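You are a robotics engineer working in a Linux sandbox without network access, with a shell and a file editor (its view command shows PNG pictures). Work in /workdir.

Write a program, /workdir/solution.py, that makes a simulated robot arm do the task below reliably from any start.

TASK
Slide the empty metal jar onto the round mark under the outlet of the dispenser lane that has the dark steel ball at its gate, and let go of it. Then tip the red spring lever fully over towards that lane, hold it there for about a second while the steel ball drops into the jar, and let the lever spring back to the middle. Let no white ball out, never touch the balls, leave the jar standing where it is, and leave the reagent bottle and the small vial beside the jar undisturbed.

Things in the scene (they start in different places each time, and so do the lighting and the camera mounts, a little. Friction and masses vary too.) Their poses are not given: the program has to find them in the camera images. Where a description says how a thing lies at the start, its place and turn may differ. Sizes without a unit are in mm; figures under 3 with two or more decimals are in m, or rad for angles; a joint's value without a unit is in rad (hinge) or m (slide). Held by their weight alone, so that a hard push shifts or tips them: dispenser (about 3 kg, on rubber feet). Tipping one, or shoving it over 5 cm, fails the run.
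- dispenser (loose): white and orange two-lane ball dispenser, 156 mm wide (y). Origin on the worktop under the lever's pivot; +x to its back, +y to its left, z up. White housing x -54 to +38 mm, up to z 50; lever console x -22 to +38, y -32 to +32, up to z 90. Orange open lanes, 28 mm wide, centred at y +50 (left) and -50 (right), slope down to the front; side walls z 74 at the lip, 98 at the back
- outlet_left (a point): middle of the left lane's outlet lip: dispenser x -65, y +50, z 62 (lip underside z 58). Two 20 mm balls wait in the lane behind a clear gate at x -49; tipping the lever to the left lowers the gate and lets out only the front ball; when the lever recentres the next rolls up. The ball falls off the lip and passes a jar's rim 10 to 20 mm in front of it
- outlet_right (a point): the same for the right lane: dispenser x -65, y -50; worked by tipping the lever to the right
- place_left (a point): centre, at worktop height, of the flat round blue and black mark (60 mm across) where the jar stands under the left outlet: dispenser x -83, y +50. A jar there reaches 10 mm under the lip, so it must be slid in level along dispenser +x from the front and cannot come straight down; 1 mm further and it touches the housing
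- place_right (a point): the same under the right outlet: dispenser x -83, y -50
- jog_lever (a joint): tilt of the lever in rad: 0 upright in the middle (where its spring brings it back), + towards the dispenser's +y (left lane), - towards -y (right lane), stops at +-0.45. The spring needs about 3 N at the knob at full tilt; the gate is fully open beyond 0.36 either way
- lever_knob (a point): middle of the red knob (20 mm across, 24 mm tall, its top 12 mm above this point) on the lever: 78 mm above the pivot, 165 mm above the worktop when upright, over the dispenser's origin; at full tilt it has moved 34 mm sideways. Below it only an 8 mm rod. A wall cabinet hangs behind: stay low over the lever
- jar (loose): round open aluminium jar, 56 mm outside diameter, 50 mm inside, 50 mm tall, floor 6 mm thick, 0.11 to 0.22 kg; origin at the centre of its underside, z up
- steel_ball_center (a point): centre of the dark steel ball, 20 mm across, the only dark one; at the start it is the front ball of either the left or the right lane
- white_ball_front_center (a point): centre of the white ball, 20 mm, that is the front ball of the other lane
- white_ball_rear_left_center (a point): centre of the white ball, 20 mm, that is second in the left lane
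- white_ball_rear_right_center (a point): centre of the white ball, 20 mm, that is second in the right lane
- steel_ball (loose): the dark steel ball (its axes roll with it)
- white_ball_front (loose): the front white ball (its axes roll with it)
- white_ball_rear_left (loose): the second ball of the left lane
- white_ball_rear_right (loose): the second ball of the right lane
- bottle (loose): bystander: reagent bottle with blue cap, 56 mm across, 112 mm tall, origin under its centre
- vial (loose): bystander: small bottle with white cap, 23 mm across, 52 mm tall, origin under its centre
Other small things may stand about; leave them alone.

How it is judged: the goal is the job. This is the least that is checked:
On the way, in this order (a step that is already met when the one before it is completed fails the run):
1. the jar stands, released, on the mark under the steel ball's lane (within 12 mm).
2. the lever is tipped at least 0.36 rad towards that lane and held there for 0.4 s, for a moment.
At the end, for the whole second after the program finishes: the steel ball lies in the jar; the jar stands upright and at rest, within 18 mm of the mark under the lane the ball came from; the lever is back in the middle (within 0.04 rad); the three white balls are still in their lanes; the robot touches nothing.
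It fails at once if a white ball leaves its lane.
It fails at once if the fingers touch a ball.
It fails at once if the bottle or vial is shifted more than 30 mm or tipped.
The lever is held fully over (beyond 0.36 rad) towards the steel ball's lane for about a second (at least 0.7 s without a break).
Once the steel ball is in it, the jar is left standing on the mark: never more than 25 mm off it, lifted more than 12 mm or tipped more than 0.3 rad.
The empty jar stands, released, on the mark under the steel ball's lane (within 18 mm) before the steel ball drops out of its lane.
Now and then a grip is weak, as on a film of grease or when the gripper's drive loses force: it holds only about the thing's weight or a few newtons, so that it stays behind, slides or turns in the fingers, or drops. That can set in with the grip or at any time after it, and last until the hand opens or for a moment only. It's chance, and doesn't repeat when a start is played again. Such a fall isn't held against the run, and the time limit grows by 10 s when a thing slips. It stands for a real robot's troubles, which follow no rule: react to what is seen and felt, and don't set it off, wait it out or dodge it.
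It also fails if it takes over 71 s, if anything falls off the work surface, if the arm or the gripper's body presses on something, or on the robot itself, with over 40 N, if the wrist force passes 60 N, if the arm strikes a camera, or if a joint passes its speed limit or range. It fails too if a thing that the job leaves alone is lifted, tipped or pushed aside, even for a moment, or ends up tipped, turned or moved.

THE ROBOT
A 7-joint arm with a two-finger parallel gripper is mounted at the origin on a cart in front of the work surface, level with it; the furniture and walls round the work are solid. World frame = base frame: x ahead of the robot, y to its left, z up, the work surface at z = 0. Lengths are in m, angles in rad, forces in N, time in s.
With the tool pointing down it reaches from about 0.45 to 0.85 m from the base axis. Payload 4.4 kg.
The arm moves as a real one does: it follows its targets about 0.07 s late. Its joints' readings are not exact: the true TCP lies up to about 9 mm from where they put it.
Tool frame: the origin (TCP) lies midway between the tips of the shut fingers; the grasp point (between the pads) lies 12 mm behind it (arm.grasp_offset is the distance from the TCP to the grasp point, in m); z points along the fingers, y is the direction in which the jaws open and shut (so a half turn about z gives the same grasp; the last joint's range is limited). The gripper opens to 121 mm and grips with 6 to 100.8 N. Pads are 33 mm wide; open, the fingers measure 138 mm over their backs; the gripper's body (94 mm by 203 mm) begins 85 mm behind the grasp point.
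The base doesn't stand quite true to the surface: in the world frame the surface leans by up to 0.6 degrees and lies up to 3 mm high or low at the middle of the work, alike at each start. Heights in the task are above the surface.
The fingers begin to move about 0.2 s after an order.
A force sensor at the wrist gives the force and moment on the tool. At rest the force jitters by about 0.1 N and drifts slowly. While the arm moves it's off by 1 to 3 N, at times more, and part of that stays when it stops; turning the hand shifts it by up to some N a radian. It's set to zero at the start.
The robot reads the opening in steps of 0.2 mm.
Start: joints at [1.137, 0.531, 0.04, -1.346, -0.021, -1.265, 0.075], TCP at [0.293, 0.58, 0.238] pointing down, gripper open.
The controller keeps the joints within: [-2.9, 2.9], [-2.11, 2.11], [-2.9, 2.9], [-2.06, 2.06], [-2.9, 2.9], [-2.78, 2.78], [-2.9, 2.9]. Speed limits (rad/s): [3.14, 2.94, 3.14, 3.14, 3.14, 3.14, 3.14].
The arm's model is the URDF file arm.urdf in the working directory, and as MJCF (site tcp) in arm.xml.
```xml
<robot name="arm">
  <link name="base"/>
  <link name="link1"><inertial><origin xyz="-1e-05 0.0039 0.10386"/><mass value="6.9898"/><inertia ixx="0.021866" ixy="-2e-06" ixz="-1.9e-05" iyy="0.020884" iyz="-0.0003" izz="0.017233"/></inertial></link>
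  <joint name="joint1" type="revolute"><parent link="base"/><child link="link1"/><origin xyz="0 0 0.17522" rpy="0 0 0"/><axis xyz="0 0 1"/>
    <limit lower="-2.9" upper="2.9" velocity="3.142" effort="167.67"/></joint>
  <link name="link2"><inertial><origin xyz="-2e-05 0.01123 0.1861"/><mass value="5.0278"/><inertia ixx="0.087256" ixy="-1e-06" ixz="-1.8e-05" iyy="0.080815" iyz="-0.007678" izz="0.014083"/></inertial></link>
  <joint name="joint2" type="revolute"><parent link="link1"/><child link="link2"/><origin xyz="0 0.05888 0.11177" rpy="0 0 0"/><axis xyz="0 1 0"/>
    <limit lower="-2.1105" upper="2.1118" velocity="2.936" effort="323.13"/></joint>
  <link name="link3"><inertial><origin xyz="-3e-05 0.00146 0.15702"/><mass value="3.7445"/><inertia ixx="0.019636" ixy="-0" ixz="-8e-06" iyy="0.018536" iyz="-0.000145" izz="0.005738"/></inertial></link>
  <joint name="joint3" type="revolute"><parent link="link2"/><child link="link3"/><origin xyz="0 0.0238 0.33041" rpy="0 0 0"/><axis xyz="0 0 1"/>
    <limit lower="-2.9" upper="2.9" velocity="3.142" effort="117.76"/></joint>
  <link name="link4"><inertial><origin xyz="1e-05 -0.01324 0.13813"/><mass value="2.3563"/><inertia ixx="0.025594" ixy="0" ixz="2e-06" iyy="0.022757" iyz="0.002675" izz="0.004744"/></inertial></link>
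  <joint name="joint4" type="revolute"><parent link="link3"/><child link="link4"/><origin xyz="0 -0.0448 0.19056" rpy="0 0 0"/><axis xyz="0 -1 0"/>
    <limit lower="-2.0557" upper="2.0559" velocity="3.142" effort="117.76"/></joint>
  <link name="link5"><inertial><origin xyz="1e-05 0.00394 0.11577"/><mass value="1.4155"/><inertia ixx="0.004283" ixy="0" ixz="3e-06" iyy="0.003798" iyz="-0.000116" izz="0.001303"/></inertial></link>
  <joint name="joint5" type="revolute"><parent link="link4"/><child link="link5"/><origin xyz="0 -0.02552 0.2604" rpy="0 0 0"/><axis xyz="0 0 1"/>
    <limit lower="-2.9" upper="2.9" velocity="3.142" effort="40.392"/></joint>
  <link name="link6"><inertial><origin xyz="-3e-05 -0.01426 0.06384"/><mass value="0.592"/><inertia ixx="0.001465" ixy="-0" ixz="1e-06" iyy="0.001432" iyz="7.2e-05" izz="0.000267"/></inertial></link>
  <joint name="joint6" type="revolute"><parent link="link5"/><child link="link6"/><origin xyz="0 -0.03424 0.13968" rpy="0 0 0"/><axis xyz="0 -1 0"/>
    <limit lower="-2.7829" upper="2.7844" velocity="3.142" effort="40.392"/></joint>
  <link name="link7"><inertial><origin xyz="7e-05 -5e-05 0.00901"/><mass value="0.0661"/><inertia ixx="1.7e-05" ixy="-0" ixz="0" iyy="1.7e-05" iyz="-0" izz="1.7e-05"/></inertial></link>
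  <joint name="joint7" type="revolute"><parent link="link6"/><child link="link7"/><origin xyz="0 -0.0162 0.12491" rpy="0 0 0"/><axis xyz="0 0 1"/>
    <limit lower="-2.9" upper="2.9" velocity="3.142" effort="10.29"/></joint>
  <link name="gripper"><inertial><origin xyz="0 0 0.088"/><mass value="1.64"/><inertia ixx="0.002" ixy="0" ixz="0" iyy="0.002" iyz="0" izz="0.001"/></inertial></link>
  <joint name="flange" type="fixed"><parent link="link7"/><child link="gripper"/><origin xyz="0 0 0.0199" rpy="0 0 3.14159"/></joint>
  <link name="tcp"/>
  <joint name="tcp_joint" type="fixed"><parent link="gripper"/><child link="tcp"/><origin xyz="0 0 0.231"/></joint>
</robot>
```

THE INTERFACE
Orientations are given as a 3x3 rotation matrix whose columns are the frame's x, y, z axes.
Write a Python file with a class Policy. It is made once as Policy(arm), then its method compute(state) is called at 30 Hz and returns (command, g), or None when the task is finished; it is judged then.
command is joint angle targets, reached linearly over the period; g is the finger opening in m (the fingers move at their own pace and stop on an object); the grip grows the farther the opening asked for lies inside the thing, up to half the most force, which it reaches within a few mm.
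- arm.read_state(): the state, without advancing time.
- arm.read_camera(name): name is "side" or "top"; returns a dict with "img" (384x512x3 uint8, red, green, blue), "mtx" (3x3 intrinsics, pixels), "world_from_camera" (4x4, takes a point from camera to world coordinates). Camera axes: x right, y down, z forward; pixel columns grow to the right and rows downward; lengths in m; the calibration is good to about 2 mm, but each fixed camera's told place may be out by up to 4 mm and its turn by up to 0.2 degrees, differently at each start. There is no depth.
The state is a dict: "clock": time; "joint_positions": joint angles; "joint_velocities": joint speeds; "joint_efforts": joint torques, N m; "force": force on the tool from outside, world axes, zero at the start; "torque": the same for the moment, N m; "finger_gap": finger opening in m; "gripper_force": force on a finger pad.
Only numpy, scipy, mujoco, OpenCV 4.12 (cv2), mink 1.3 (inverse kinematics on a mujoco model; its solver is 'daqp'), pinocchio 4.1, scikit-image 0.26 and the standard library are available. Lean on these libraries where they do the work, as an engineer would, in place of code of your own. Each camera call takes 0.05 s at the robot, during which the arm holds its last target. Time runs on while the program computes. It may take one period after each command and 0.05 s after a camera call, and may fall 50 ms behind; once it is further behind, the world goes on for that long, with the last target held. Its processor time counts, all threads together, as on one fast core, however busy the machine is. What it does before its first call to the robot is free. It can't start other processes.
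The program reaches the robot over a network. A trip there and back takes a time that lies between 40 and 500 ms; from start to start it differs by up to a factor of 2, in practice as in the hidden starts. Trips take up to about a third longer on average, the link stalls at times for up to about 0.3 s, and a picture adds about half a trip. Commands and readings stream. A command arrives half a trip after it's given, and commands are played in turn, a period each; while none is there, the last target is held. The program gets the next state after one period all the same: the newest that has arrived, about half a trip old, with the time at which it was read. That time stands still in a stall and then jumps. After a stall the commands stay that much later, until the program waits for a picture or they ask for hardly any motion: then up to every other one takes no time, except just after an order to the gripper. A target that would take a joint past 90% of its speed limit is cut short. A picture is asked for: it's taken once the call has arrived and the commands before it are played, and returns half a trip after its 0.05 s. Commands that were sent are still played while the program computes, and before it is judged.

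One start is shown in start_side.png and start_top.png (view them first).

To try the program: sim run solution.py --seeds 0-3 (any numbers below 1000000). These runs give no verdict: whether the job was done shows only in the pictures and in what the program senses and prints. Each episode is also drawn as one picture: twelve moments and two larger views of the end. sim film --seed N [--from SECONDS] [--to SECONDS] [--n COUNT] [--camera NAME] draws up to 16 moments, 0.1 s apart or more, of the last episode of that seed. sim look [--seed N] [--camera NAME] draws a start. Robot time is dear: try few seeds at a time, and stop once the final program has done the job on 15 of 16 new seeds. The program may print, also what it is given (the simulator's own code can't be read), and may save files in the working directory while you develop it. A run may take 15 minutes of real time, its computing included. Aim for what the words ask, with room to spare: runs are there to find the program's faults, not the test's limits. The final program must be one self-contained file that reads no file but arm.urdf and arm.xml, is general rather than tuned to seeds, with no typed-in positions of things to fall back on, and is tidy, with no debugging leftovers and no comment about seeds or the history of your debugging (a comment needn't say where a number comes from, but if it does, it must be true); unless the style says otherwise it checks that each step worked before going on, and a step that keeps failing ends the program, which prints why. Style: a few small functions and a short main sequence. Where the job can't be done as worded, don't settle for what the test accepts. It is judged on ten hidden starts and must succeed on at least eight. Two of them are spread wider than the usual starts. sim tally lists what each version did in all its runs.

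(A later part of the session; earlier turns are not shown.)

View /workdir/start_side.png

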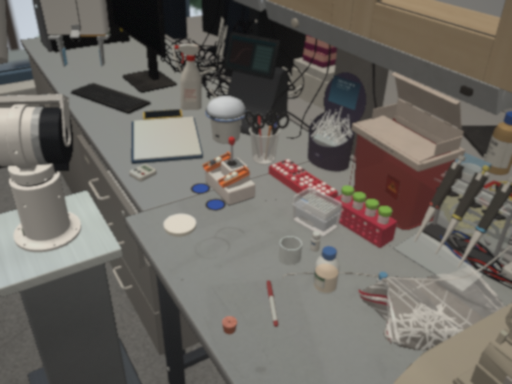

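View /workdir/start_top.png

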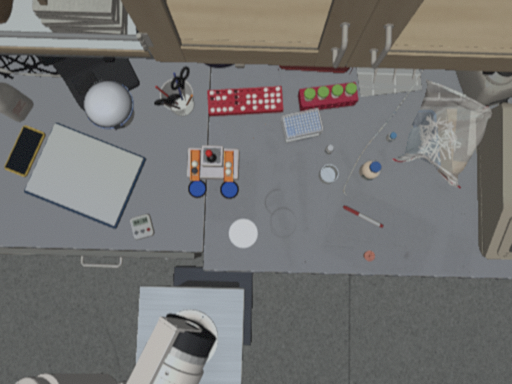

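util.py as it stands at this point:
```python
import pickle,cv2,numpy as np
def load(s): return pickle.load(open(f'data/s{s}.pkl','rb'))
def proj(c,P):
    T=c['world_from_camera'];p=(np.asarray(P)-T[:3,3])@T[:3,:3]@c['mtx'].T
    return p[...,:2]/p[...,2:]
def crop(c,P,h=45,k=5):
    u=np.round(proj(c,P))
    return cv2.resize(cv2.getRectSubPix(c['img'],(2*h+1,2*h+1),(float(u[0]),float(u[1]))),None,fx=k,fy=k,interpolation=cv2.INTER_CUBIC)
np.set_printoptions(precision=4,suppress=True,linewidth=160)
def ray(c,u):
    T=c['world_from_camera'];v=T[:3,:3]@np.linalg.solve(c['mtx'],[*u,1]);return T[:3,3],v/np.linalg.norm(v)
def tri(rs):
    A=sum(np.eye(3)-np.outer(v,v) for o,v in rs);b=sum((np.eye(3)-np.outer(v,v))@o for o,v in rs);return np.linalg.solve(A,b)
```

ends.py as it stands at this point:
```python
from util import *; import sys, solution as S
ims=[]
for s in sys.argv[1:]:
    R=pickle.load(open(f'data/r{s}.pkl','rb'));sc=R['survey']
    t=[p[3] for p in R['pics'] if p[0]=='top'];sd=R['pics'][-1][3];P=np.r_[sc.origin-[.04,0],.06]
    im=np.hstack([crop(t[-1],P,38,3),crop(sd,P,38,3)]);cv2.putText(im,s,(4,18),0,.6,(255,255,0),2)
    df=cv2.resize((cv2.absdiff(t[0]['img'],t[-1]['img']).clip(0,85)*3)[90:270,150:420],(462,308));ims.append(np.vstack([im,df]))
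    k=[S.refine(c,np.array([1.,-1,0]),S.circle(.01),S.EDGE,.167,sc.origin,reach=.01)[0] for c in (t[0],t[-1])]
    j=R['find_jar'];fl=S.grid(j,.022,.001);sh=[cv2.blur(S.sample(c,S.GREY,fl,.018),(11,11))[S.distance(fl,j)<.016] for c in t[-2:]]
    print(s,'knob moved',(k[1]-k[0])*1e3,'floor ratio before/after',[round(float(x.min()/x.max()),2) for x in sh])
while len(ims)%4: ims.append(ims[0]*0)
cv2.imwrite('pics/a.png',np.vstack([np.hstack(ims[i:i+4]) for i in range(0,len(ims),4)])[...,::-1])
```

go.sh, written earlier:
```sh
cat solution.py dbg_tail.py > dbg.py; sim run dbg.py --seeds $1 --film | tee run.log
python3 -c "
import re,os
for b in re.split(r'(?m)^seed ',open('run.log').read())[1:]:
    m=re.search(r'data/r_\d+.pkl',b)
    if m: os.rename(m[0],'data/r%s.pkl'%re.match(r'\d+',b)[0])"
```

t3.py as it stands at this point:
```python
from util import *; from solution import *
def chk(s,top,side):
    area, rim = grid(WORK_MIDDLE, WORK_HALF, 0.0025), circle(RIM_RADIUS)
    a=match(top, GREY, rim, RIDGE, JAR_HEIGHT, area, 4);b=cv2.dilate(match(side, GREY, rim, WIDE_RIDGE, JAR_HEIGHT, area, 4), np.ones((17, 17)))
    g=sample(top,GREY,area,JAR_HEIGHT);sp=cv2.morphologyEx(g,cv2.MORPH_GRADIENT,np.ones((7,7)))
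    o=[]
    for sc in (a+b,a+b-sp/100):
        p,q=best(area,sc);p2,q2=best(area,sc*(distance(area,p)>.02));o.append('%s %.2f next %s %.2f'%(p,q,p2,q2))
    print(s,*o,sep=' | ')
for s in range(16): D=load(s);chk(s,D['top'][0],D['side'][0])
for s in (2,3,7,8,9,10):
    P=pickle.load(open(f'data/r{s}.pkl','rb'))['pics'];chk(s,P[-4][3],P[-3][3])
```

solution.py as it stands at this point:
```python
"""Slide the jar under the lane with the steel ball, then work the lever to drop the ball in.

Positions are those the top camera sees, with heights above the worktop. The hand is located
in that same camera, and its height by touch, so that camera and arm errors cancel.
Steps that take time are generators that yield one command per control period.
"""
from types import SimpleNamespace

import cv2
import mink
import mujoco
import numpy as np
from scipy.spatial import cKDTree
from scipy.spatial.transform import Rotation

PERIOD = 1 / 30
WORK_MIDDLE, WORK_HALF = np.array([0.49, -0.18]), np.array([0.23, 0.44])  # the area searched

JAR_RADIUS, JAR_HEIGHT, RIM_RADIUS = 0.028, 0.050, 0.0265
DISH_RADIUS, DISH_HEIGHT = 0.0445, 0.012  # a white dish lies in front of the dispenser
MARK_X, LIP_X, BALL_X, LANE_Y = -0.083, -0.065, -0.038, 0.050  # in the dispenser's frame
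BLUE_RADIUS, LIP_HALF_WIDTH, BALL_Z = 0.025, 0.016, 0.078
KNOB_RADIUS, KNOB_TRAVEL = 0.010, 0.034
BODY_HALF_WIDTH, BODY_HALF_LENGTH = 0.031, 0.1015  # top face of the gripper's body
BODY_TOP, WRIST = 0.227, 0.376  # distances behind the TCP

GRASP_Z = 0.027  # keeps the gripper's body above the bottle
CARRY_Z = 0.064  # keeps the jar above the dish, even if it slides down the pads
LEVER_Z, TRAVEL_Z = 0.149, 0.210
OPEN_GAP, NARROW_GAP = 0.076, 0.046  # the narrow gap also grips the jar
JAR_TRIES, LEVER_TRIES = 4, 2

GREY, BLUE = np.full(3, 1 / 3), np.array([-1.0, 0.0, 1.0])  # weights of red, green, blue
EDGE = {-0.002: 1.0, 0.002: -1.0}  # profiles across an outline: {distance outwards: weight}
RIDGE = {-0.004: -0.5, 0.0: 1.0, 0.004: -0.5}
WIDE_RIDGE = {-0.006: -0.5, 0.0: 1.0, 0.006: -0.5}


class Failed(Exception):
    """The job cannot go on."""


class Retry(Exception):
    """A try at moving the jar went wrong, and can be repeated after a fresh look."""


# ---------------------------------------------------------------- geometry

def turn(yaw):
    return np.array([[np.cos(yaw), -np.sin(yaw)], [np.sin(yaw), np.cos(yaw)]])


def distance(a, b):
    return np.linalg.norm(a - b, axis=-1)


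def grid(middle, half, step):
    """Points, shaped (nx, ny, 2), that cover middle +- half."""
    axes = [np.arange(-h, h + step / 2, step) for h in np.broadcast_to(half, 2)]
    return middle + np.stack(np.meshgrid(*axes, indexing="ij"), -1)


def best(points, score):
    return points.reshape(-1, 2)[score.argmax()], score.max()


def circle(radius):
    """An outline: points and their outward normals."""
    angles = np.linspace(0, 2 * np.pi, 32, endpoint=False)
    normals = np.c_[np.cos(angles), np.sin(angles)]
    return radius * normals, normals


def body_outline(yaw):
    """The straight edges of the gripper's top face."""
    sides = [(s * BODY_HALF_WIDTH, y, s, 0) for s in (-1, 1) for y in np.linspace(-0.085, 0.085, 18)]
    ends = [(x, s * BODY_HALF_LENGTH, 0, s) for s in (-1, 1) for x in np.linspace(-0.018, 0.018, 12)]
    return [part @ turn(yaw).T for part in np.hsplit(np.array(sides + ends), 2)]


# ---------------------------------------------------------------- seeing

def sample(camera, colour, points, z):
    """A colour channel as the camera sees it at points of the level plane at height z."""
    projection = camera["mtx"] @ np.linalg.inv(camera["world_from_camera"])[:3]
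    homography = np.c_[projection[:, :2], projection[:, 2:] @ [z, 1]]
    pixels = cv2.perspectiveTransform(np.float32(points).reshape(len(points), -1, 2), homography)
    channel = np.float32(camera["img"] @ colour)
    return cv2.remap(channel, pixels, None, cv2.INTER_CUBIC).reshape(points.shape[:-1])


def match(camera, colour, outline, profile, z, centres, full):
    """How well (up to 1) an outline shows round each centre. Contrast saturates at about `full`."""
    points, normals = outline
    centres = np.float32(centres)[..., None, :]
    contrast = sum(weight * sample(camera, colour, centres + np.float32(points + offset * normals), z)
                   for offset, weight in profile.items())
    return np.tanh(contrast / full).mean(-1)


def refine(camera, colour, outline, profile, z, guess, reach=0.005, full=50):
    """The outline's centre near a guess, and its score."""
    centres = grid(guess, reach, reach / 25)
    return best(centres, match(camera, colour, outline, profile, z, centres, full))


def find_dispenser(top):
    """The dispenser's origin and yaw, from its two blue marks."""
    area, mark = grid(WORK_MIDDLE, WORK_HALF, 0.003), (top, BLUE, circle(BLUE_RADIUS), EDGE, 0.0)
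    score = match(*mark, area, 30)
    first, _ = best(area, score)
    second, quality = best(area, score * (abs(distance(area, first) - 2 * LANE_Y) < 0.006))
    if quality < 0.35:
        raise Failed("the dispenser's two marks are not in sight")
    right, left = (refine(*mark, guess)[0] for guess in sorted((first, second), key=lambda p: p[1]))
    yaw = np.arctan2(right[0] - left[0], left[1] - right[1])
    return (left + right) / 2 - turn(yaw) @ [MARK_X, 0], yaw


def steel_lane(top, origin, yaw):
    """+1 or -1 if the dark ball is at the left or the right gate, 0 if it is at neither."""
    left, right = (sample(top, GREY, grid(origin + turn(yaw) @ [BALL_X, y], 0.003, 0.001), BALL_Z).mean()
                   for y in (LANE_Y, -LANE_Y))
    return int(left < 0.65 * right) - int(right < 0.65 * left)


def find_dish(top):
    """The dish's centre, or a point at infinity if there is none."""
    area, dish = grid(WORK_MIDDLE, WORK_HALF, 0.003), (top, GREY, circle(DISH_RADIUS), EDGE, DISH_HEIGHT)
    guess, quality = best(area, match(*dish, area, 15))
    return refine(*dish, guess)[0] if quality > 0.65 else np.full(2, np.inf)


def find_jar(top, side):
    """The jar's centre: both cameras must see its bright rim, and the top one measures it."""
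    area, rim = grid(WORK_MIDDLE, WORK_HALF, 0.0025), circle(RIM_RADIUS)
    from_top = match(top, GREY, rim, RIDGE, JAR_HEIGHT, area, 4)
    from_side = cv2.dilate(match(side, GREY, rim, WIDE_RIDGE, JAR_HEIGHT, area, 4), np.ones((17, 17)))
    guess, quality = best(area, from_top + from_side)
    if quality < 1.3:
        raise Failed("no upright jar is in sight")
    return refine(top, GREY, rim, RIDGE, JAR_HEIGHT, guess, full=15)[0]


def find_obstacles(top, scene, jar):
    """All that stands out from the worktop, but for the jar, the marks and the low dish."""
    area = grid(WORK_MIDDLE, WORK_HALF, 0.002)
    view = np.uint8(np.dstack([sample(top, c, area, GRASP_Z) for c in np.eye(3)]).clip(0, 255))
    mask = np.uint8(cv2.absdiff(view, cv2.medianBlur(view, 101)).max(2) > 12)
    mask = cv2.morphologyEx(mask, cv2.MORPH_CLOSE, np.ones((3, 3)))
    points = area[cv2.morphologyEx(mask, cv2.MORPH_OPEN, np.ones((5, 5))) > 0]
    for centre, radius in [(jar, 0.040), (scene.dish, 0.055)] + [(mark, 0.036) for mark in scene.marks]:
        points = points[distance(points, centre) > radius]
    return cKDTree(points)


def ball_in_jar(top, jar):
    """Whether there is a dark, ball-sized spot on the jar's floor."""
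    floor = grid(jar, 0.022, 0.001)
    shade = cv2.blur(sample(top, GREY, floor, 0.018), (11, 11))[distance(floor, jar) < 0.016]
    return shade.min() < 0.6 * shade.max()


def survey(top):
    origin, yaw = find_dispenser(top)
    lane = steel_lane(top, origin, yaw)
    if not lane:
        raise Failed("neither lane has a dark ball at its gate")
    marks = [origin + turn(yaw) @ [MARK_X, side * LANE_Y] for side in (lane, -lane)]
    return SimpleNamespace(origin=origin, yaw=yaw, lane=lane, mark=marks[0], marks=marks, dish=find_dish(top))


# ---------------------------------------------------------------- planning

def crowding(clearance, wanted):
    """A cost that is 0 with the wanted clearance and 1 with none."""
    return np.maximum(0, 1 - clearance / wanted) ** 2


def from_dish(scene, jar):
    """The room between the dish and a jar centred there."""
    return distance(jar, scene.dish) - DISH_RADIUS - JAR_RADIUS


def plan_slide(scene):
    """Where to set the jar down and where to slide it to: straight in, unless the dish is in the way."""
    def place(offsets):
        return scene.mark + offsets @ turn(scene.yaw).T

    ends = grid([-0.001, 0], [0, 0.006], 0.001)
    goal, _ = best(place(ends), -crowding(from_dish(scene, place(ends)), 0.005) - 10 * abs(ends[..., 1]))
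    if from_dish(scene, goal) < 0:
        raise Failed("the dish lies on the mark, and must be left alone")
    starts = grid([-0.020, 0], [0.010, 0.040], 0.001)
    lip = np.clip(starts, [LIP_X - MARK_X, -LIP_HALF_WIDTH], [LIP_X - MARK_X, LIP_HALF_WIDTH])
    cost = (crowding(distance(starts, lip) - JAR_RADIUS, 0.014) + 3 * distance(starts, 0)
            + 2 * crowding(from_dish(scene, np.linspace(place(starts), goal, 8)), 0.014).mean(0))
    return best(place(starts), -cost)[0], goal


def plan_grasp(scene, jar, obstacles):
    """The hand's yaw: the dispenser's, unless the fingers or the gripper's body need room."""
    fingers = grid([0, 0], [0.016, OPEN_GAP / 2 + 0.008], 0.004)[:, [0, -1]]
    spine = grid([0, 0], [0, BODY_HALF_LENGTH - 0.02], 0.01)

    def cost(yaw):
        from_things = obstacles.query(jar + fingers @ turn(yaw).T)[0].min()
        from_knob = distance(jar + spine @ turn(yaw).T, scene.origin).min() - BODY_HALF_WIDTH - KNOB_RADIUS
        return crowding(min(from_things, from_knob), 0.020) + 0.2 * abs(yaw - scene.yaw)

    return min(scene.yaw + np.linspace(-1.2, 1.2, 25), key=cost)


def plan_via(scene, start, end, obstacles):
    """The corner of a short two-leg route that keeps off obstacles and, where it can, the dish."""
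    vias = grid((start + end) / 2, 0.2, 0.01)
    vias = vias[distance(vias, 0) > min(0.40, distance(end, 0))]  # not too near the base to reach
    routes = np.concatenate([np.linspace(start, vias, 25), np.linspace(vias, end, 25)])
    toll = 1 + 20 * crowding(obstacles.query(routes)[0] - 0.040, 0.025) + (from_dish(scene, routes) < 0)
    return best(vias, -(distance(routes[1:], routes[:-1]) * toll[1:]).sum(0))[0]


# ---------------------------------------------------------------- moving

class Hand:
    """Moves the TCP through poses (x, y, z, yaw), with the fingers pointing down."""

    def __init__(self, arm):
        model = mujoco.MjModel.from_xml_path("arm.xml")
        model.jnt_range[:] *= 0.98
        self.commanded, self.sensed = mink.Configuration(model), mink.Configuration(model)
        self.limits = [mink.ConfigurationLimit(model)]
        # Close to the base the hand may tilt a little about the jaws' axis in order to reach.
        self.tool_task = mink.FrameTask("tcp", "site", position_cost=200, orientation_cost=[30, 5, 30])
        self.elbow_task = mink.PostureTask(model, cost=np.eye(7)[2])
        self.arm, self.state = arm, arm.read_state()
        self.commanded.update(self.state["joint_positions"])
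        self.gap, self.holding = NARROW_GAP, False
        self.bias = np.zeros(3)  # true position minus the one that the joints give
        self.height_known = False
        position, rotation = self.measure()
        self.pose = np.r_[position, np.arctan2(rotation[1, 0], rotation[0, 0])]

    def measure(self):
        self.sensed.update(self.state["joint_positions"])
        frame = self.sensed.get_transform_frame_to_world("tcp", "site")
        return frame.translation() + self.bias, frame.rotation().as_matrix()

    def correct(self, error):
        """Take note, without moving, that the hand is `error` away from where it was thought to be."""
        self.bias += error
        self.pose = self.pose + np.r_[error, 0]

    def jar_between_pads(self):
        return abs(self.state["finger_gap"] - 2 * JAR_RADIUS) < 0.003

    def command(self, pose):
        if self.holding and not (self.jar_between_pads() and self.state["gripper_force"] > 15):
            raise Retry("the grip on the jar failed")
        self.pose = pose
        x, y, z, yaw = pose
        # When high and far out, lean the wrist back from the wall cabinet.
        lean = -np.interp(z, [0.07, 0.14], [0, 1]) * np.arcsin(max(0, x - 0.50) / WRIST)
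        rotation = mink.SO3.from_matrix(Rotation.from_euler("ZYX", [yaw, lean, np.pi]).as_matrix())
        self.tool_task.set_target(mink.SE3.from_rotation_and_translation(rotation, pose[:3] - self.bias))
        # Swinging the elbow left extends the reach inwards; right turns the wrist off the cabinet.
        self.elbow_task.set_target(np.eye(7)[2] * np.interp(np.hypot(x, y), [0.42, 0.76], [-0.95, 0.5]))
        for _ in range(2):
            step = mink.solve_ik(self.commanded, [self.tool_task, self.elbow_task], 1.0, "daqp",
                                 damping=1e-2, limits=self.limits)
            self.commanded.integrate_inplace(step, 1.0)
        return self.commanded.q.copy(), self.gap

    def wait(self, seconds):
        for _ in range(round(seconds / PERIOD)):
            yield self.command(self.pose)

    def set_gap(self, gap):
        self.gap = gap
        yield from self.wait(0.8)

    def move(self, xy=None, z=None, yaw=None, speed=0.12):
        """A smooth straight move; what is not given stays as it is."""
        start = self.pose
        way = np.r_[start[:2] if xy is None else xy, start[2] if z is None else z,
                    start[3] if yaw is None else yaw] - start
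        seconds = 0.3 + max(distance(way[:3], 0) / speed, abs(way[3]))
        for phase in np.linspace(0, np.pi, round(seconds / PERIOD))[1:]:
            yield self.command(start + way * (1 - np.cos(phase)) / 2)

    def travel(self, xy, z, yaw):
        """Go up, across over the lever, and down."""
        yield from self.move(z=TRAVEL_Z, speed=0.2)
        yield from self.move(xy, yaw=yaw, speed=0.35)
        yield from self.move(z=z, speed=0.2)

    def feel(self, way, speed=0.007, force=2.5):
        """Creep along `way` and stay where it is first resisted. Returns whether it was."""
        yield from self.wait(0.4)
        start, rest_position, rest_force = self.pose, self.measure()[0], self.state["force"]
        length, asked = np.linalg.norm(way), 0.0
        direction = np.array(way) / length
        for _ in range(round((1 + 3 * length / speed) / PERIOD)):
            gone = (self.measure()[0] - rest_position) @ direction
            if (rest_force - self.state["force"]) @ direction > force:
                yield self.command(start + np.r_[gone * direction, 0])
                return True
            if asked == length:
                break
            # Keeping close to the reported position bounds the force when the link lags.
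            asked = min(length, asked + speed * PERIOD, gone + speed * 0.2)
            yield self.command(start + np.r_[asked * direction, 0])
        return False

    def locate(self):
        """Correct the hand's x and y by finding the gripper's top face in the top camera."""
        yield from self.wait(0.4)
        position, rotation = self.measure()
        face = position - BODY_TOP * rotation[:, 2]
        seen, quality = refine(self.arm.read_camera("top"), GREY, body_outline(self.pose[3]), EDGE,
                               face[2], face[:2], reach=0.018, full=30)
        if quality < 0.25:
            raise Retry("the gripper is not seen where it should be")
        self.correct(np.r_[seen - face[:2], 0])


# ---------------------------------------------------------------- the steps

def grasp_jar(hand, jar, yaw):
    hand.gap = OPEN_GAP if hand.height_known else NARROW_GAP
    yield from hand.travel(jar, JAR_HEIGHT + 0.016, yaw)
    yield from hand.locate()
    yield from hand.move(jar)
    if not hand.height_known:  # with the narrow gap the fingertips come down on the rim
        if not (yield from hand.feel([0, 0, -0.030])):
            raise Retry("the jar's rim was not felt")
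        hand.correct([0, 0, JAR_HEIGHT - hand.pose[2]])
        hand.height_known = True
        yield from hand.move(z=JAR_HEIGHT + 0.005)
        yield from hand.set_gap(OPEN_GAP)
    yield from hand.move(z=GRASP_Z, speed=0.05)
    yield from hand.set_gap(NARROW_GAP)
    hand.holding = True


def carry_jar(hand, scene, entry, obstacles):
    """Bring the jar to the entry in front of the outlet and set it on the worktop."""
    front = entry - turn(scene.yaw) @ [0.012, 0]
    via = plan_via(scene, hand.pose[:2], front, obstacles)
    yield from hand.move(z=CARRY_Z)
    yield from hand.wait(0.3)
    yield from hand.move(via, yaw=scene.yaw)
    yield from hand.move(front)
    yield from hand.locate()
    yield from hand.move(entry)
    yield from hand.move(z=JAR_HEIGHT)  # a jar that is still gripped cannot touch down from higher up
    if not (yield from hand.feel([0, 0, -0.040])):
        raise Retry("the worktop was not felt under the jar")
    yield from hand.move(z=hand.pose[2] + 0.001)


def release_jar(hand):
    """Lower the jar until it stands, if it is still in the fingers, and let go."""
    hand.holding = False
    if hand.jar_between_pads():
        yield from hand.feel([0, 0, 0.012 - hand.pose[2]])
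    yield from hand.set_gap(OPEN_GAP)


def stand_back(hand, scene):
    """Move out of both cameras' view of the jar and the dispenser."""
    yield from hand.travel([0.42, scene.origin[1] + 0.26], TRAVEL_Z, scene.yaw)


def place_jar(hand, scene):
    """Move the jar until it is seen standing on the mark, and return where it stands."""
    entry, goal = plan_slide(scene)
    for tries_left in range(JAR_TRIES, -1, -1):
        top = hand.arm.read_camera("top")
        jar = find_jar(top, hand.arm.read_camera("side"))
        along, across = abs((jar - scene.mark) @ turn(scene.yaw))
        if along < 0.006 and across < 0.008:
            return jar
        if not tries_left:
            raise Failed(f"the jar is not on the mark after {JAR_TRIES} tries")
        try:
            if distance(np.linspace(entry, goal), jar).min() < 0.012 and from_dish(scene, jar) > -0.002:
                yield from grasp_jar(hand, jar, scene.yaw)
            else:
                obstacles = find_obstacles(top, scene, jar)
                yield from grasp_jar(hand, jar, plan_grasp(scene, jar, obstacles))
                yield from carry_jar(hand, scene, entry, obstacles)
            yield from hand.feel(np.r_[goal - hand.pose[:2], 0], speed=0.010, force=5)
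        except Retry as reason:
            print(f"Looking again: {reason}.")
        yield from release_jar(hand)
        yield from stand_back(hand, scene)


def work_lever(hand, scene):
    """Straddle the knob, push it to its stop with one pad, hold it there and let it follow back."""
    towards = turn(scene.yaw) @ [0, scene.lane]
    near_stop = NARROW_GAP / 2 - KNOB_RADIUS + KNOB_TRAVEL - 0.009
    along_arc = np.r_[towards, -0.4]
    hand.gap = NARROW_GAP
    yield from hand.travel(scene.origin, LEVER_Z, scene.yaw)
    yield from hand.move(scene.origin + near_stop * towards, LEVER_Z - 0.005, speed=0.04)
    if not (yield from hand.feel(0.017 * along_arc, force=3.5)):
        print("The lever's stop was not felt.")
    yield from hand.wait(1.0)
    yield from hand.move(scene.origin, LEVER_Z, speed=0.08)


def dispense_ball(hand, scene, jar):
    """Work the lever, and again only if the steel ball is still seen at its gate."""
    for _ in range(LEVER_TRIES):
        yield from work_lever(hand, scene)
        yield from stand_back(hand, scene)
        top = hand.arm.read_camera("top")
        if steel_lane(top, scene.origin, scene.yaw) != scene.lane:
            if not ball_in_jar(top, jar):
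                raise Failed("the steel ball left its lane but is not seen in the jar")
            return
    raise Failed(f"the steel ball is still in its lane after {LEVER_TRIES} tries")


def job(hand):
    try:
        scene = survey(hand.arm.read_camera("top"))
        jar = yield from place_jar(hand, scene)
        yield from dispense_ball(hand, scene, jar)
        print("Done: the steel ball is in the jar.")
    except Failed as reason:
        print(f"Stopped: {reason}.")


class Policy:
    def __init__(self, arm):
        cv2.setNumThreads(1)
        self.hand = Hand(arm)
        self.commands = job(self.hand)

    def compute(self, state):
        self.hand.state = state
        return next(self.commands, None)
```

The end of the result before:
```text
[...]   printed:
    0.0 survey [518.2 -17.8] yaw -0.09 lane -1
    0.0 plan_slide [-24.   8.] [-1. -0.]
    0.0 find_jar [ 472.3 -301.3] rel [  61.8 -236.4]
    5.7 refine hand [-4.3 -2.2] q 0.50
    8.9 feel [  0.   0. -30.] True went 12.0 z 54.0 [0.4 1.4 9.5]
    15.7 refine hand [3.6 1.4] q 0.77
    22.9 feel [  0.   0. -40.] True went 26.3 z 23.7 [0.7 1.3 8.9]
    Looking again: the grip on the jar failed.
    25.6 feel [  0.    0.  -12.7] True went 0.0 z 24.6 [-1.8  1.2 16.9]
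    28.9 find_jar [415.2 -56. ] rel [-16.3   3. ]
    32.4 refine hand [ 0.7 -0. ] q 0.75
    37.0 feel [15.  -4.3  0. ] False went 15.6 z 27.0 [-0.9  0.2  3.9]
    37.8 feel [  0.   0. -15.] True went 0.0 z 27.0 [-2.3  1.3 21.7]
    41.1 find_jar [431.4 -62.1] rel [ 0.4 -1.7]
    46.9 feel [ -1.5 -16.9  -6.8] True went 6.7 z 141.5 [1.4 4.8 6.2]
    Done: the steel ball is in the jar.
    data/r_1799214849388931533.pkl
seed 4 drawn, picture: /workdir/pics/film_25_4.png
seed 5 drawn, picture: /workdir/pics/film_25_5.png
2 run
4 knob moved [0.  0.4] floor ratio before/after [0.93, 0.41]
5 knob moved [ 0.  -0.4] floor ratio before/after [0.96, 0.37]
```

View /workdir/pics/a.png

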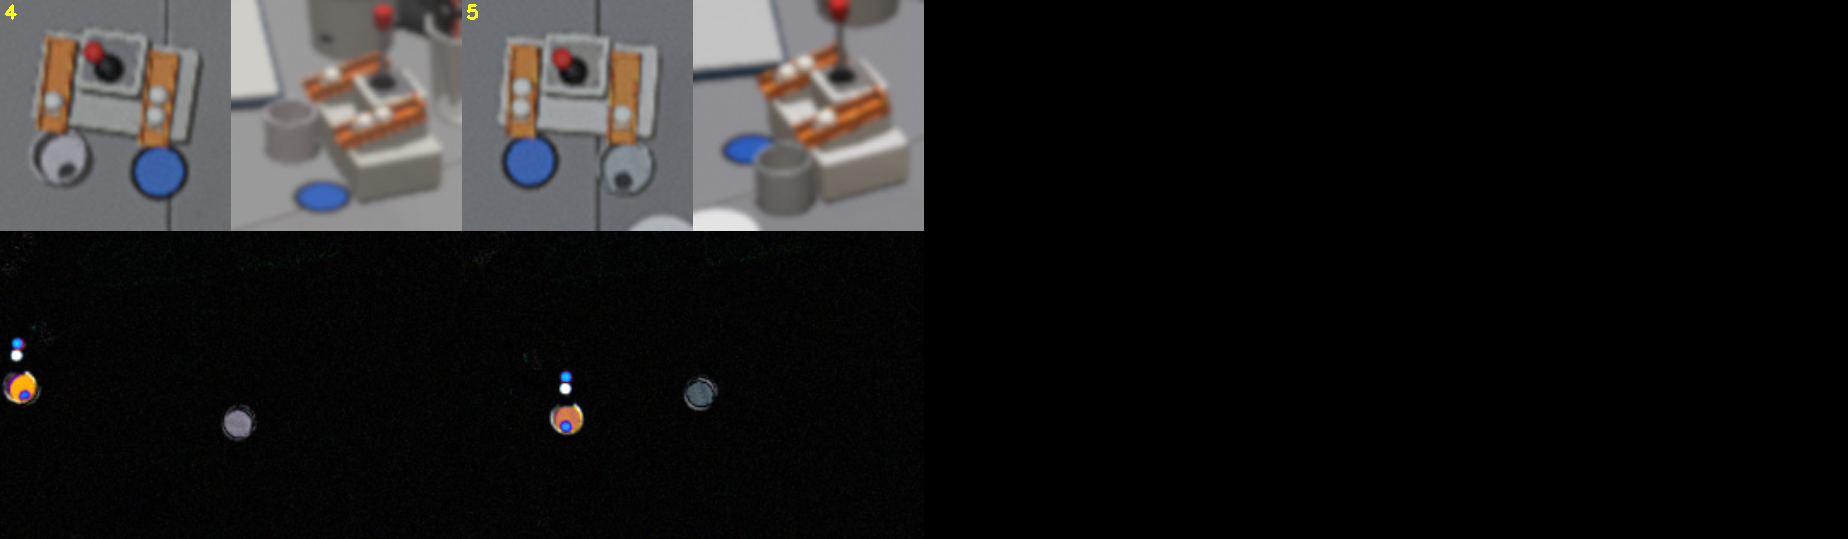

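```bash
cd /workdir; python3 - <<'E'
s=open('solution.py').read()
def rep(a,b):
    global s
    assert s.count(a)==1,a
    s=s.replace(a,b)
rep("0.227, 0.376","0.231, 0.376")
rep('def match(','''def rectify(camera, points, z):
    """The colour picture of a grid of points at height z."""
    return np.uint8(np.dstack([sample(camera, colour, points, z) for colour in np.eye(3)]).clip(0, 255))


def match(''')
rep("np.uint8(np.dstack([sample(top, c, area, GRASP_Z) for c in np.eye(3)]).clip(0, 255))","rectify(top, area, GRASP_Z)")
rep("both cameras must see its bright rim, and the top one measures it.","a bright rim, seen by both cameras, round a plain grey floor.")
rep("""    guess, quality = best(area, from_top + from_side)
    if quality < 1.3:""","""    view = rectify(top, area, JAR_HEIGHT)
    patterned = cv2.morphologyEx(view.mean(2), cv2.MORPH_GRADIENT, np.ones((7, 7))) / 100
    coloured = (np.ptp(view, axis=2) / 60 - 0.5).clip(0)
    guess, quality = best(area, from_top + from_side - patterned - coloured)
    if quality < 1.1:""")
rep("""    yield from hand.move(z=hand.pose[2] + 0.001)
""",'''

def slide_jar(hand, goal):
    """Slide the jar in level, just clear of the worktop, stopping short if it meets the housing."""
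    yield from hand.move(z=hand.pose[2] + 0.0015)
    yield from hand.feel(np.r_[goal - hand.pose[:2], 0], speed=0.010, force=5)
''')
rep("            yield from hand.feel(np.r_[goal - hand.pose[:2], 0], speed=0.010, force=5)\n","            yield from slide_jar(hand, goal)\n")
rep("    entry, goal = plan_slide(scene)\n","    entry, goal = plan_slide(scene)\n    released_at, sideways = goal, turn(scene.yaw)[:, 1]\n")
rep("            return jar\n","""            # The jaws centred the jar, so it shows where the fingertips really were.
            hand.correct(np.r_[(jar - released_at) @ sideways * sideways, 0])
            return jar
""")
rep("        yield from release_jar(hand)\n","        yield from release_jar(hand)\n        released_at = hand.pose[:2]\n")
open('solution.py','w').write(s)
E
cat > t3.py <<'E'
from util import *; from solution import *; import glob
def chk(s,top,side):
    area, rim = grid(WORK_MIDDLE, WORK_HALF, 0.0025), circle(RIM_RADIUS)
    a=match(top, GREY, rim, RIDGE, JAR_HEIGHT, area, 4);b=cv2.dilate(match(side, GREY, rim, WIDE_RIDGE, JAR_HEIGHT, area, 4), np.ones((17, 17)))
    view = rectify(top, area, JAR_HEIGHT)
    sc=a+b-cv2.morphologyEx(view.mean(2), cv2.MORPH_GRADIENT, np.ones((7, 7))) / 100-(np.ptp(view, axis=2) / 60 - 0.5).clip(0)
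    p,q=best(area,sc);p2,q2=best(area,sc*(distance(area,p)>.02));print(s,'%s %.2f (top %.2f side %.2f) next %s %.2f'%(p,q,a.flat[sc.argmax()],b.flat[sc.argmax()],p2,q2))
import sys
if len(sys.argv)==1:
  for s in range(16): D=load(s);chk(s,D['top'][0],D['side'][0])
for s in sys.argv[1:] or (2,3,4,5,7,8,9,10):
    P=pickle.load(open(f'data/r{s}.pkl','rb'))['pics']
    for i in range(1,len(P)-1):
        if P[i][0]=='side' and (i>2 or sys.argv[1:]): chk(s,P[i-1][3],P[i][3])
E
python3 t3.py
```

```text
0 [ 0.4425 -0.3225] 1.81 (top 0.87 side 1.00) next [0.5  0.02] 1.08
1 [ 0.4625 -0.3425] 1.78 (top 0.87 side 0.99) next [0.6375 0.0575] 1.15
2 [ 0.475 -0.235] 1.75 (top 0.82 side 1.00) next [ 0.5275 -0.0275] 1.05
3 [ 0.5725 -0.4   ] 1.71 (top 0.76 side 1.00) next [0.67   0.0025] 0.99
4 [ 0.435  -0.3025] 1.77 (top 0.84 side 1.00) next [ 0.635  -0.4825] 1.02
5 [ 0.4725 -0.3025] 1.73 (top 0.82 side 1.00) next [ 0.48  -0.005] 1.13
6 [ 0.5425 -0.3925] 1.85 (top 0.91 side 1.00) next [ 0.5675 -0.3625] 1.06
7 [ 0.41  -0.365] 1.83 (top 0.87 side 1.00) next [ 0.5975 -0.055 ] 0.95
8 [ 0.4975 -0.2325] 1.87 (top 0.94 side 1.00) next [0.485  0.0475] 1.04
9 [ 0.5575 -0.44  ] 1.71 (top 0.76 side 1.00) next [ 0.635  -0.4725] 1.01
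10 [ 0.475  -0.3375] 1.76 (top 0.85 side 0.98) next [ 0.38 -0.13] 0.97
11 [ 0.3825 -0.2475] 1.57 (top 0.65 side 0.98) next [ 0.51  -0.015] 1.02
12 [ 0.4175 -0.3175] 1.92 (top 0.98 side 1.00) next [0.52  0.055] 1.11
13 [ 0.505  -0.3125] 1.79 (top 0.85 side 0.99) next [ 0.505  -0.1375] 1.05
14 [ 0.465 -0.38 ] 1.71 (top 0.81 side 0.99) next [ 0.4875 -0.01  ] 1.02
15 [ 0.4125 -0.3225] 1.81 (top 0.88 side 0.99) next [ 0.485  -0.0275] 1.24
2 [ 0.4725 -0.08  ] 1.66 (top 0.80 side 0.94) next [ 0.49 -0.05] 1.10
3 [ 0.525  -0.0825] 1.69 (top 0.87 side 0.88) next [0.67   0.0025] 0.95
4 [0.415  0.0525] 1.72 (top 0.84 side 0.96) next [ 0.6275 -0.475 ] 1.01
4 [0.5075 0.075 ] 1.51 (top 0.78 side 0.91) next [ 0.6275 -0.4725] 1.04
5 [ 0.415 -0.055] 1.72 (top 0.77 side 0.99) next [ 0.4825 -0.005 ] 1.09
5 [ 0.43   -0.0625] 1.59 (top 0.75 side 0.90) next [ 0.4825 -0.005 ] 1.05
7 [ 0.4625 -0.02  ] 1.60 (top 0.73 side 0.93) next [0.375 0.17 ] 0.95
8 [ 0.48   -0.0075] 1.81 (top 0.90 side 0.97) next [0.47   0.0425] 1.01
9 [ 0.4425 -0.155 ] 1.73 (top 0.79 side 0.99) next [ 0.6325 -0.475 ] 1.05
10 [ 0.4275 -0.08  ] 1.25 (top 0.65 side 0.67) next [0.4675 0.105 ] 0.96
```

```bash
cd /workdir; python3 - <<'E'
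s=open('solution.py').read()
def rep(a,b):
    global s
    assert s.count(a)==1,a
    s=s.replace(a,b)
rep("def find_jar(top, side)","def find_jar(top, side, scene)")
rep('read_camera("side"))','read_camera("side"), scene)')
rep("""    guess, quality = best(area, from_top + from_side - patterned - coloured)""","""    on_dispenser = (abs((area - scene.origin) @ turn(scene.yaw)) < [0.075, 0.095]).all(-1)
    guess, quality = best(area, from_top + from_side - patterned - coloured - on_dispenser)""")
open('solution.py','w').write(s)
E
bash go.sh 100-107 | grep -v "drawn\|data/"; python3 ends.py `seq 100 107`; python3 t3.py `seq 100 107`
```

View /workdir/pics/a.png

```text
seed 100: ran (40.32 s, 0.79 s of it while the program computed)
  peaks (forces smoothed over 0.04 s; joint_speed as a share of its limit): {'wrist_N': 17.52, 'joint_speed': 0.47}
  printed:
    0.0 survey [ 553.9 -116.6] yaw -0.18 lane -1
    0.0 plan_slide [-24.   0.] [-1. -0.]
    0.0 find_jar [ 492.1 -280.4] rel [  52.1 -122.3]
    5.5 refine hand [-3.6 -6.5] q 0.50
    8.4 feel [  0.   0. -30.] True went 11.9 z 54.1 [-0.6  1.6  9.4]
    14.4 refine hand [ 0.7 -0.7] q 0.67
    21.3 feel [  0.   0. -40.] True went 25.5 z 24.5 [-0.   0.9  9.9]
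    24.4 feel [22.6 -4.2  0. ] False went 23.0 z 26.0 [-0.5  0.2 -1.2]
    25.3 feel [  0.   0. -14.] True went 1.2 z 24.8 [-0.3  0.2  9.8]
    28.7 find_jar [ 462.7 -152.7] rel [-0.1 -2.1]
    34.6 feel [ -3.1 -16.7  -6.8] True went 8.1 z 141.0 [0.6 4.8 6.8]
    Done: the steel ball is in the jar.
seed 101: ran (42.81 s, 0.83 s of it while the program computed)
  peaks (forces smoothed over 0.04 s; joint_speed as a share of its limit): {'wrist_N': 16.31, 'joint_speed': 0.47}
  printed:
    0.0 survey [591.7  41.3] yaw 0.04 lane -1
    0.0 plan_slide [-24.   0.] [-1. -0.]
    0.0 find_jar [ 435.  -314.6] rel [ -87.8 -299.4]
    5.8 refine hand [-3.6  0.7] q 0.53
    8.8 feel [  0.   0. -30.] True went 12.5 z 53.5 [0.4 1.2 8.5]
    17.1 refine hand [ 1.4 -2.9] q 0.76
    23.9 feel [  0.   0. -40.] True went 24.0 z 26.0 [0.3 0.1 5.8]
    26.9 feel [23.   0.9  0. ] False went 23.0 z 27.5 [ 0.2 -0.  -2.2]
    27.9 feel [  0.    0.  -15.5] True went 1.3 z 26.2 [-0.4  0.3 11.7]
    31.3 find_jar [509.6 -12.7] rel [-1.2 -0.7]
    37.2 feel [  0.7 -17.   -6.8] True went 7.7 z 141.2 [0.7 4.6 7. ]
    Done: the steel ball is in the jar.
seed 102: ran (41.89 s, 0.78 s of it while the program computed)
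  peaks (forces smoothed over 0.04 s; joint_speed as a share of its limit): {'wrist_N': 17.57, 'joint_speed': 0.67}
  printed:
    0.0 survey [581.9  34.5] yaw -0.08 lane 1
    0.0 plan_slide [-24.   0.] [-1. -0.]
    0.0 find_jar [ 341.5 -390. ] rel [-121.  -493.2]
    5.8 refine hand [1.4 2.2] q 0.41
    9.2 feel [  0.   0. -30.] True went 13.5 z 52.5 [-0.5  0.7  6.9]
    18.1 refine hand [ 1.4 -0. ] q 0.68
    23.6 feel [  0.   0. -40.] True went 23.6 z 26.4 [-0.  -0.6  2.9]
    26.7 feel [22.9 -1.9  0. ] False went 23.0 z 27.9 [-0.1  0.1 -2.2]
    27.6 feel [  0.    0.  -15.9] True went 1.6 z 26.4 [-0.1 -0.5  2.9]
    30.8 find_jar [502.7  88.7] rel [-0.5 -2.7]
    36.4 feel [ 1.4 16.9 -6.8] True went 8.4 z 140.9 [-0.9 -3.7  6.3]
    Done: the steel ball is in the jar.
seed 103: ran (52.88 s, 1.24 s of it while the program computed)
  peaks (forces smoothed over 0.04 s; joint_speed as a share of its limit): {'wrist_N': 19.41, 'joint_speed': 0.51}
  printed:
    0.0 survey [ 521.6 -155.1] yaw 0.15 lane 1
    0.0 plan_slide [-24.   0.] [-1.  0.]
    0.0 find_jar [ 552.5 -353.3] rel [  84.6 -250.6]
    0.0 plan_grasp -0.15
    5.9 refine hand [-2.9  6.5] q 0.58
    8.6 feel [  0.   0. -30.] True went 9.7 z 56.3 [-0.9  0.6  6.5]
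    Looking again: the grip on the jar failed.
    12.9 feel [  0.    0.  -41.7] True went 4.7 z 49.0 [-1.4  0.1  5.9]
    16.6 find_jar [ 555.4 -346.5] rel [  88.4 -244.3]
    16.6 plan_grasp -0.15
    20.7 refine hand [ 1.4 -1.4] q 0.58
    27.4 refine hand [-0.   0.7] q 0.81
    34.0 feel [  0.   0. -40.] True went 28.3 z 21.7 [-0.4  2.3 11.4]
    37.0 feel [22.8  3.4  0. ] False went 23.0 z 23.2 [-0.1  0.1 -1.4]
    37.9 feel [  0.    0.  -11.2] True went 1.2 z 22.0 [-0.5  2.5 14. ]
    41.0 find_jar [ 433.3 -116.5] rel [1.3 1.1]
    47.4 feel [-2.5 16.8 -6.8] True went 10.8 z 140.0 [ 0.4 -5.   3.8]
    Done: the steel ball is in the jar.
seed 104: ran (41.59 s, 0.75 s of it while the program computed)
  peaks (forces smoothed over 0.04 s; joint_speed as a share of its limit): {'wrist_N': 16.77, 'joint_speed': 0.51}
  printed:
    0.0 survey [542.2 -25.5] yaw -0.15 lane -1
    0.0 plan_slide [-24.   0.] [-1. -0.]
    0.0 find_jar [ 441.3 -381.9] rel [  35.6 -317.4]
    5.8 refine hand [-6.5 -0. ] q 0.49
    8.8 feel [  0.   0. -30.] True went 11.5 z 54.5 [-0.1  0.9  6.6]
    16.1 refine hand [ 0.7 -0.7] q 0.74
    22.8 feel [  0.   0. -40.] True went 26.4 z 23.6 [ 0.1  1.1 11.1]
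    25.9 feel [22.7 -3.4  0. ] False went 23.0 z 25.1 [-0.1 -0.1 -1.6]
    26.7 feel [  0.    0.  -13.1] True went 1.1 z 24.0 [0.5 0.1 9.8]
    30.1 find_jar [452.3 -65.2] rel [-0.1 -2.5]
    36.1 feel [ -2.5 -16.8  -6.8] True went 8.7 z 140.8 [0.4 5.5 6.6]
    Done: the steel ball is in the jar.
seed 105: ran (41.83 s, 0.84 s of it while the program computed)
  peaks (forces smoothed over 0.04 s; joint_speed as a share of its limit): {'wrist_N': 15.2, 'joint_speed': 0.46}
  printed:
    0.0 survey [577.3  63.5] yaw 0.00 lane 1
    0.0 plan_slide [-24.   0.] [-1.  0.]
    0.0 find_jar [ 479.8 -267.7] rel [ -15.2 -381. ]
    5.5 refine hand [-2.2  3.6] q 0.56
    8.4 feel [  0.   0. -30.] True went 12.3 z 53.7 [-0.1  1.7 10.7]
    16.7 refine hand [ 5.  -0.7] q 0.74
    23.4 feel [  0.   0. -40.] True went 24.8 z 25.2 [ 0.2 -0.2  9.3]
    26.4 feel [23.  0.  0.] False went 23.0 z 26.7 [ 0.4 -0.3 -2. ]
    27.3 feel [  0.    0.  -14.7] True went 1.3 z 25.3 [ 0.2 -0.7  9. ]
    30.4 find_jar [491.  111.4] rel [-3.2 -1.9]
    36.3 feel [-0.  17.  -6.8] True went 9.0 z 140.7 [-0.7 -4.7  6.1]
    Done: the steel ball is in the jar.
seed 106: ran (43.12 s, 0.95 s of it while the program computed)
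  peaks (forces smoothed over 0.04 s; joint_speed as a share of its limit): {'wrist_N': 20.23, 'joint_speed': 0.52}
  printed:
    0.0 survey [ 506.1 -161.7] yaw -0.01 lane -1
    0.0 plan_slide [-21. -31.] [-1. -0.]
    0.0 find_jar [ 559.2 -377.1] rel [ 139.1 -164.7]
    6.1 refine hand [-3.6 -4.3] q 0.43
    8.8 feel [  0.   0. -30.] True went 9.5 z 56.5 [-0.4  1.   7. ]
    15.3 refine hand [ 1.4 -0. ] q 0.67
    22.7 feel [  0.   0. -40.] True went 28.0 z 22.0 [ 0.   1.7 11.8]
    27.1 feel [20.4 30.7  0. ] False went 36.9 z 23.5 [ 0.1 -0.3 -1.2]
    28.2 feel [  0.    0.  -11.5] True went 1.6 z 21.9 [ 0.3  0.3 12.8]
    31.5 find_jar [ 422.5 -210.2] rel [0.1 0.3]
    37.6 feel [ -0.2 -17.   -6.8] True went 8.0 z 141.0 [-0.1  5.1  5.6]
    Done: the steel ball is in the jar.
seed 107: ran (43.58 s, 0.72 s of it while the program computed)
  peaks (forces smoothed over 0.04 s; joint_speed as a share of its limit): {'wrist_N': 16.92, 'joint_speed': 0.46}
  printed:
    0.0 survey [519.8 -46.3] yaw 0.10 lane -1
    0.0 plan_slide [-16.  40.] [-1. -0.]
    0.0 find_jar [ 378.5 -276. ] rel [ -79.8 -165. ]
    5.5 refine hand [-5.8 -2.2] q 0.65
    9.0 feel [  0.   0. -30.] True went 14.1 z 51.9 [-0.3  1.6 10.8]
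    15.3 refine hand [ 1.4 -2.2] q 0.76
    21.3 feel [  0.   0. -40.] True went 23.8 z 26.2 [-0.5  2.3 12.3]
    28.1 feel [ 18.8 -38.4   0. ] False went 42.7 z 27.7 [-0.1  0.2 -1.7]
    29.0 feel [  0.    0.  -15.7] True went 1.0 z 26.6 [ 0.5  0.3 10.6]
    32.2 find_jar [ 439.8 -104.8] rel [-2.3 -0.5]
    38.1 feel [  1.6 -16.9  -6.8] True went 7.0 z 141.4 [-0.5  6.   5. ]
    Done: the steel ball is in the jar.
8 run
100 knob moved [0. 0.] floor ratio before/after [0.95, 0.48]
101 knob moved [ 0.  -0.4] floor ratio before/after [0.96, 0.4]
102 knob moved [0. 0.] floor ratio before/after [0.94, 0.39]
103 knob moved [0.  0.4] floor ratio before/after [0.96, 0.38]
104 knob moved [0. 0.] floor ratio before/after [0.97, 0.37]
105 knob moved [0.  0.4] floor ratio before/after [0.93, 0.47]
106 knob moved [0. 0.] floor ratio before/after [0.96, 0.37]
107 knob moved [ 0.  -0.4] floor ratio before/after [0.96, 0.38]
100 [ 0.4925 -0.28  ] 1.71 (top 0.78 side 1.00) next [ 0.64   -0.5175] 1.04
100 [ 0.4625 -0.1525] 1.76 (top 0.82 side 0.98) next [ 0.64  -0.515] 1.01
101 [ 0.435 -0.315] 1.76 (top 0.82 side 1.00) next [0.5175 0.0375] 0.95
101 [ 0.51   -0.0125] 1.80 (top 0.90 side 0.97) next [0.3425 0.1025] 0.93
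102 [ 0.3425 -0.39  ] 1.74 (top 0.80 side 1.00) next [ 0.32 -0.42] 1.08
102 [0.5025 0.0875] 1.42 (top 0.81 side 0.71) next [ 0.5725 -0.475 ] 1.00
103 [ 0.5525 -0.3525] 1.91 (top 0.97 side 1.00) next [ 0.5225 -0.06  ] 1.13
103 [ 0.555  -0.3475] 1.82 (top 0.89 side 1.00) next [ 0.5225 -0.06  ] 1.14
103 [ 0.4325 -0.1175] 1.53 (top 0.61 side 0.98) next [ 0.5225 -0.06  ] 1.14
104 [ 0.4425 -0.3825] 1.80 (top 0.86 side 1.00) next [ 0.505 -0.025] 1.12
104 [ 0.4525 -0.065 ] 1.63 (top 0.76 side 0.93) next [ 0.505 -0.025] 1.03
105 [ 0.48   -0.2675] 1.88 (top 0.93 side 1.00) next [ 0.5875 -0.42  ] 1.08
105 [0.49 0.11] 1.64 (top 0.84 side 0.85) next [ 0.5925 -0.4225] 1.13
106 [ 0.56   -0.3775] 1.70 (top 0.83 side 0.96) next [ 0.5425 -0.3675] 0.98
106 [ 0.4225 -0.21  ] 1.19 (top 0.49 side 0.79) next [0.4925 0.115 ] 0.97
107 [ 0.3775 -0.275 ] 1.64 (top 0.71 side 1.00) next [0.5725 0.0125] 1.05
107 [ 0.44  -0.105] 1.69 (top 0.76 side 0.97) next [ 0.63  -0.445] 1.05
```

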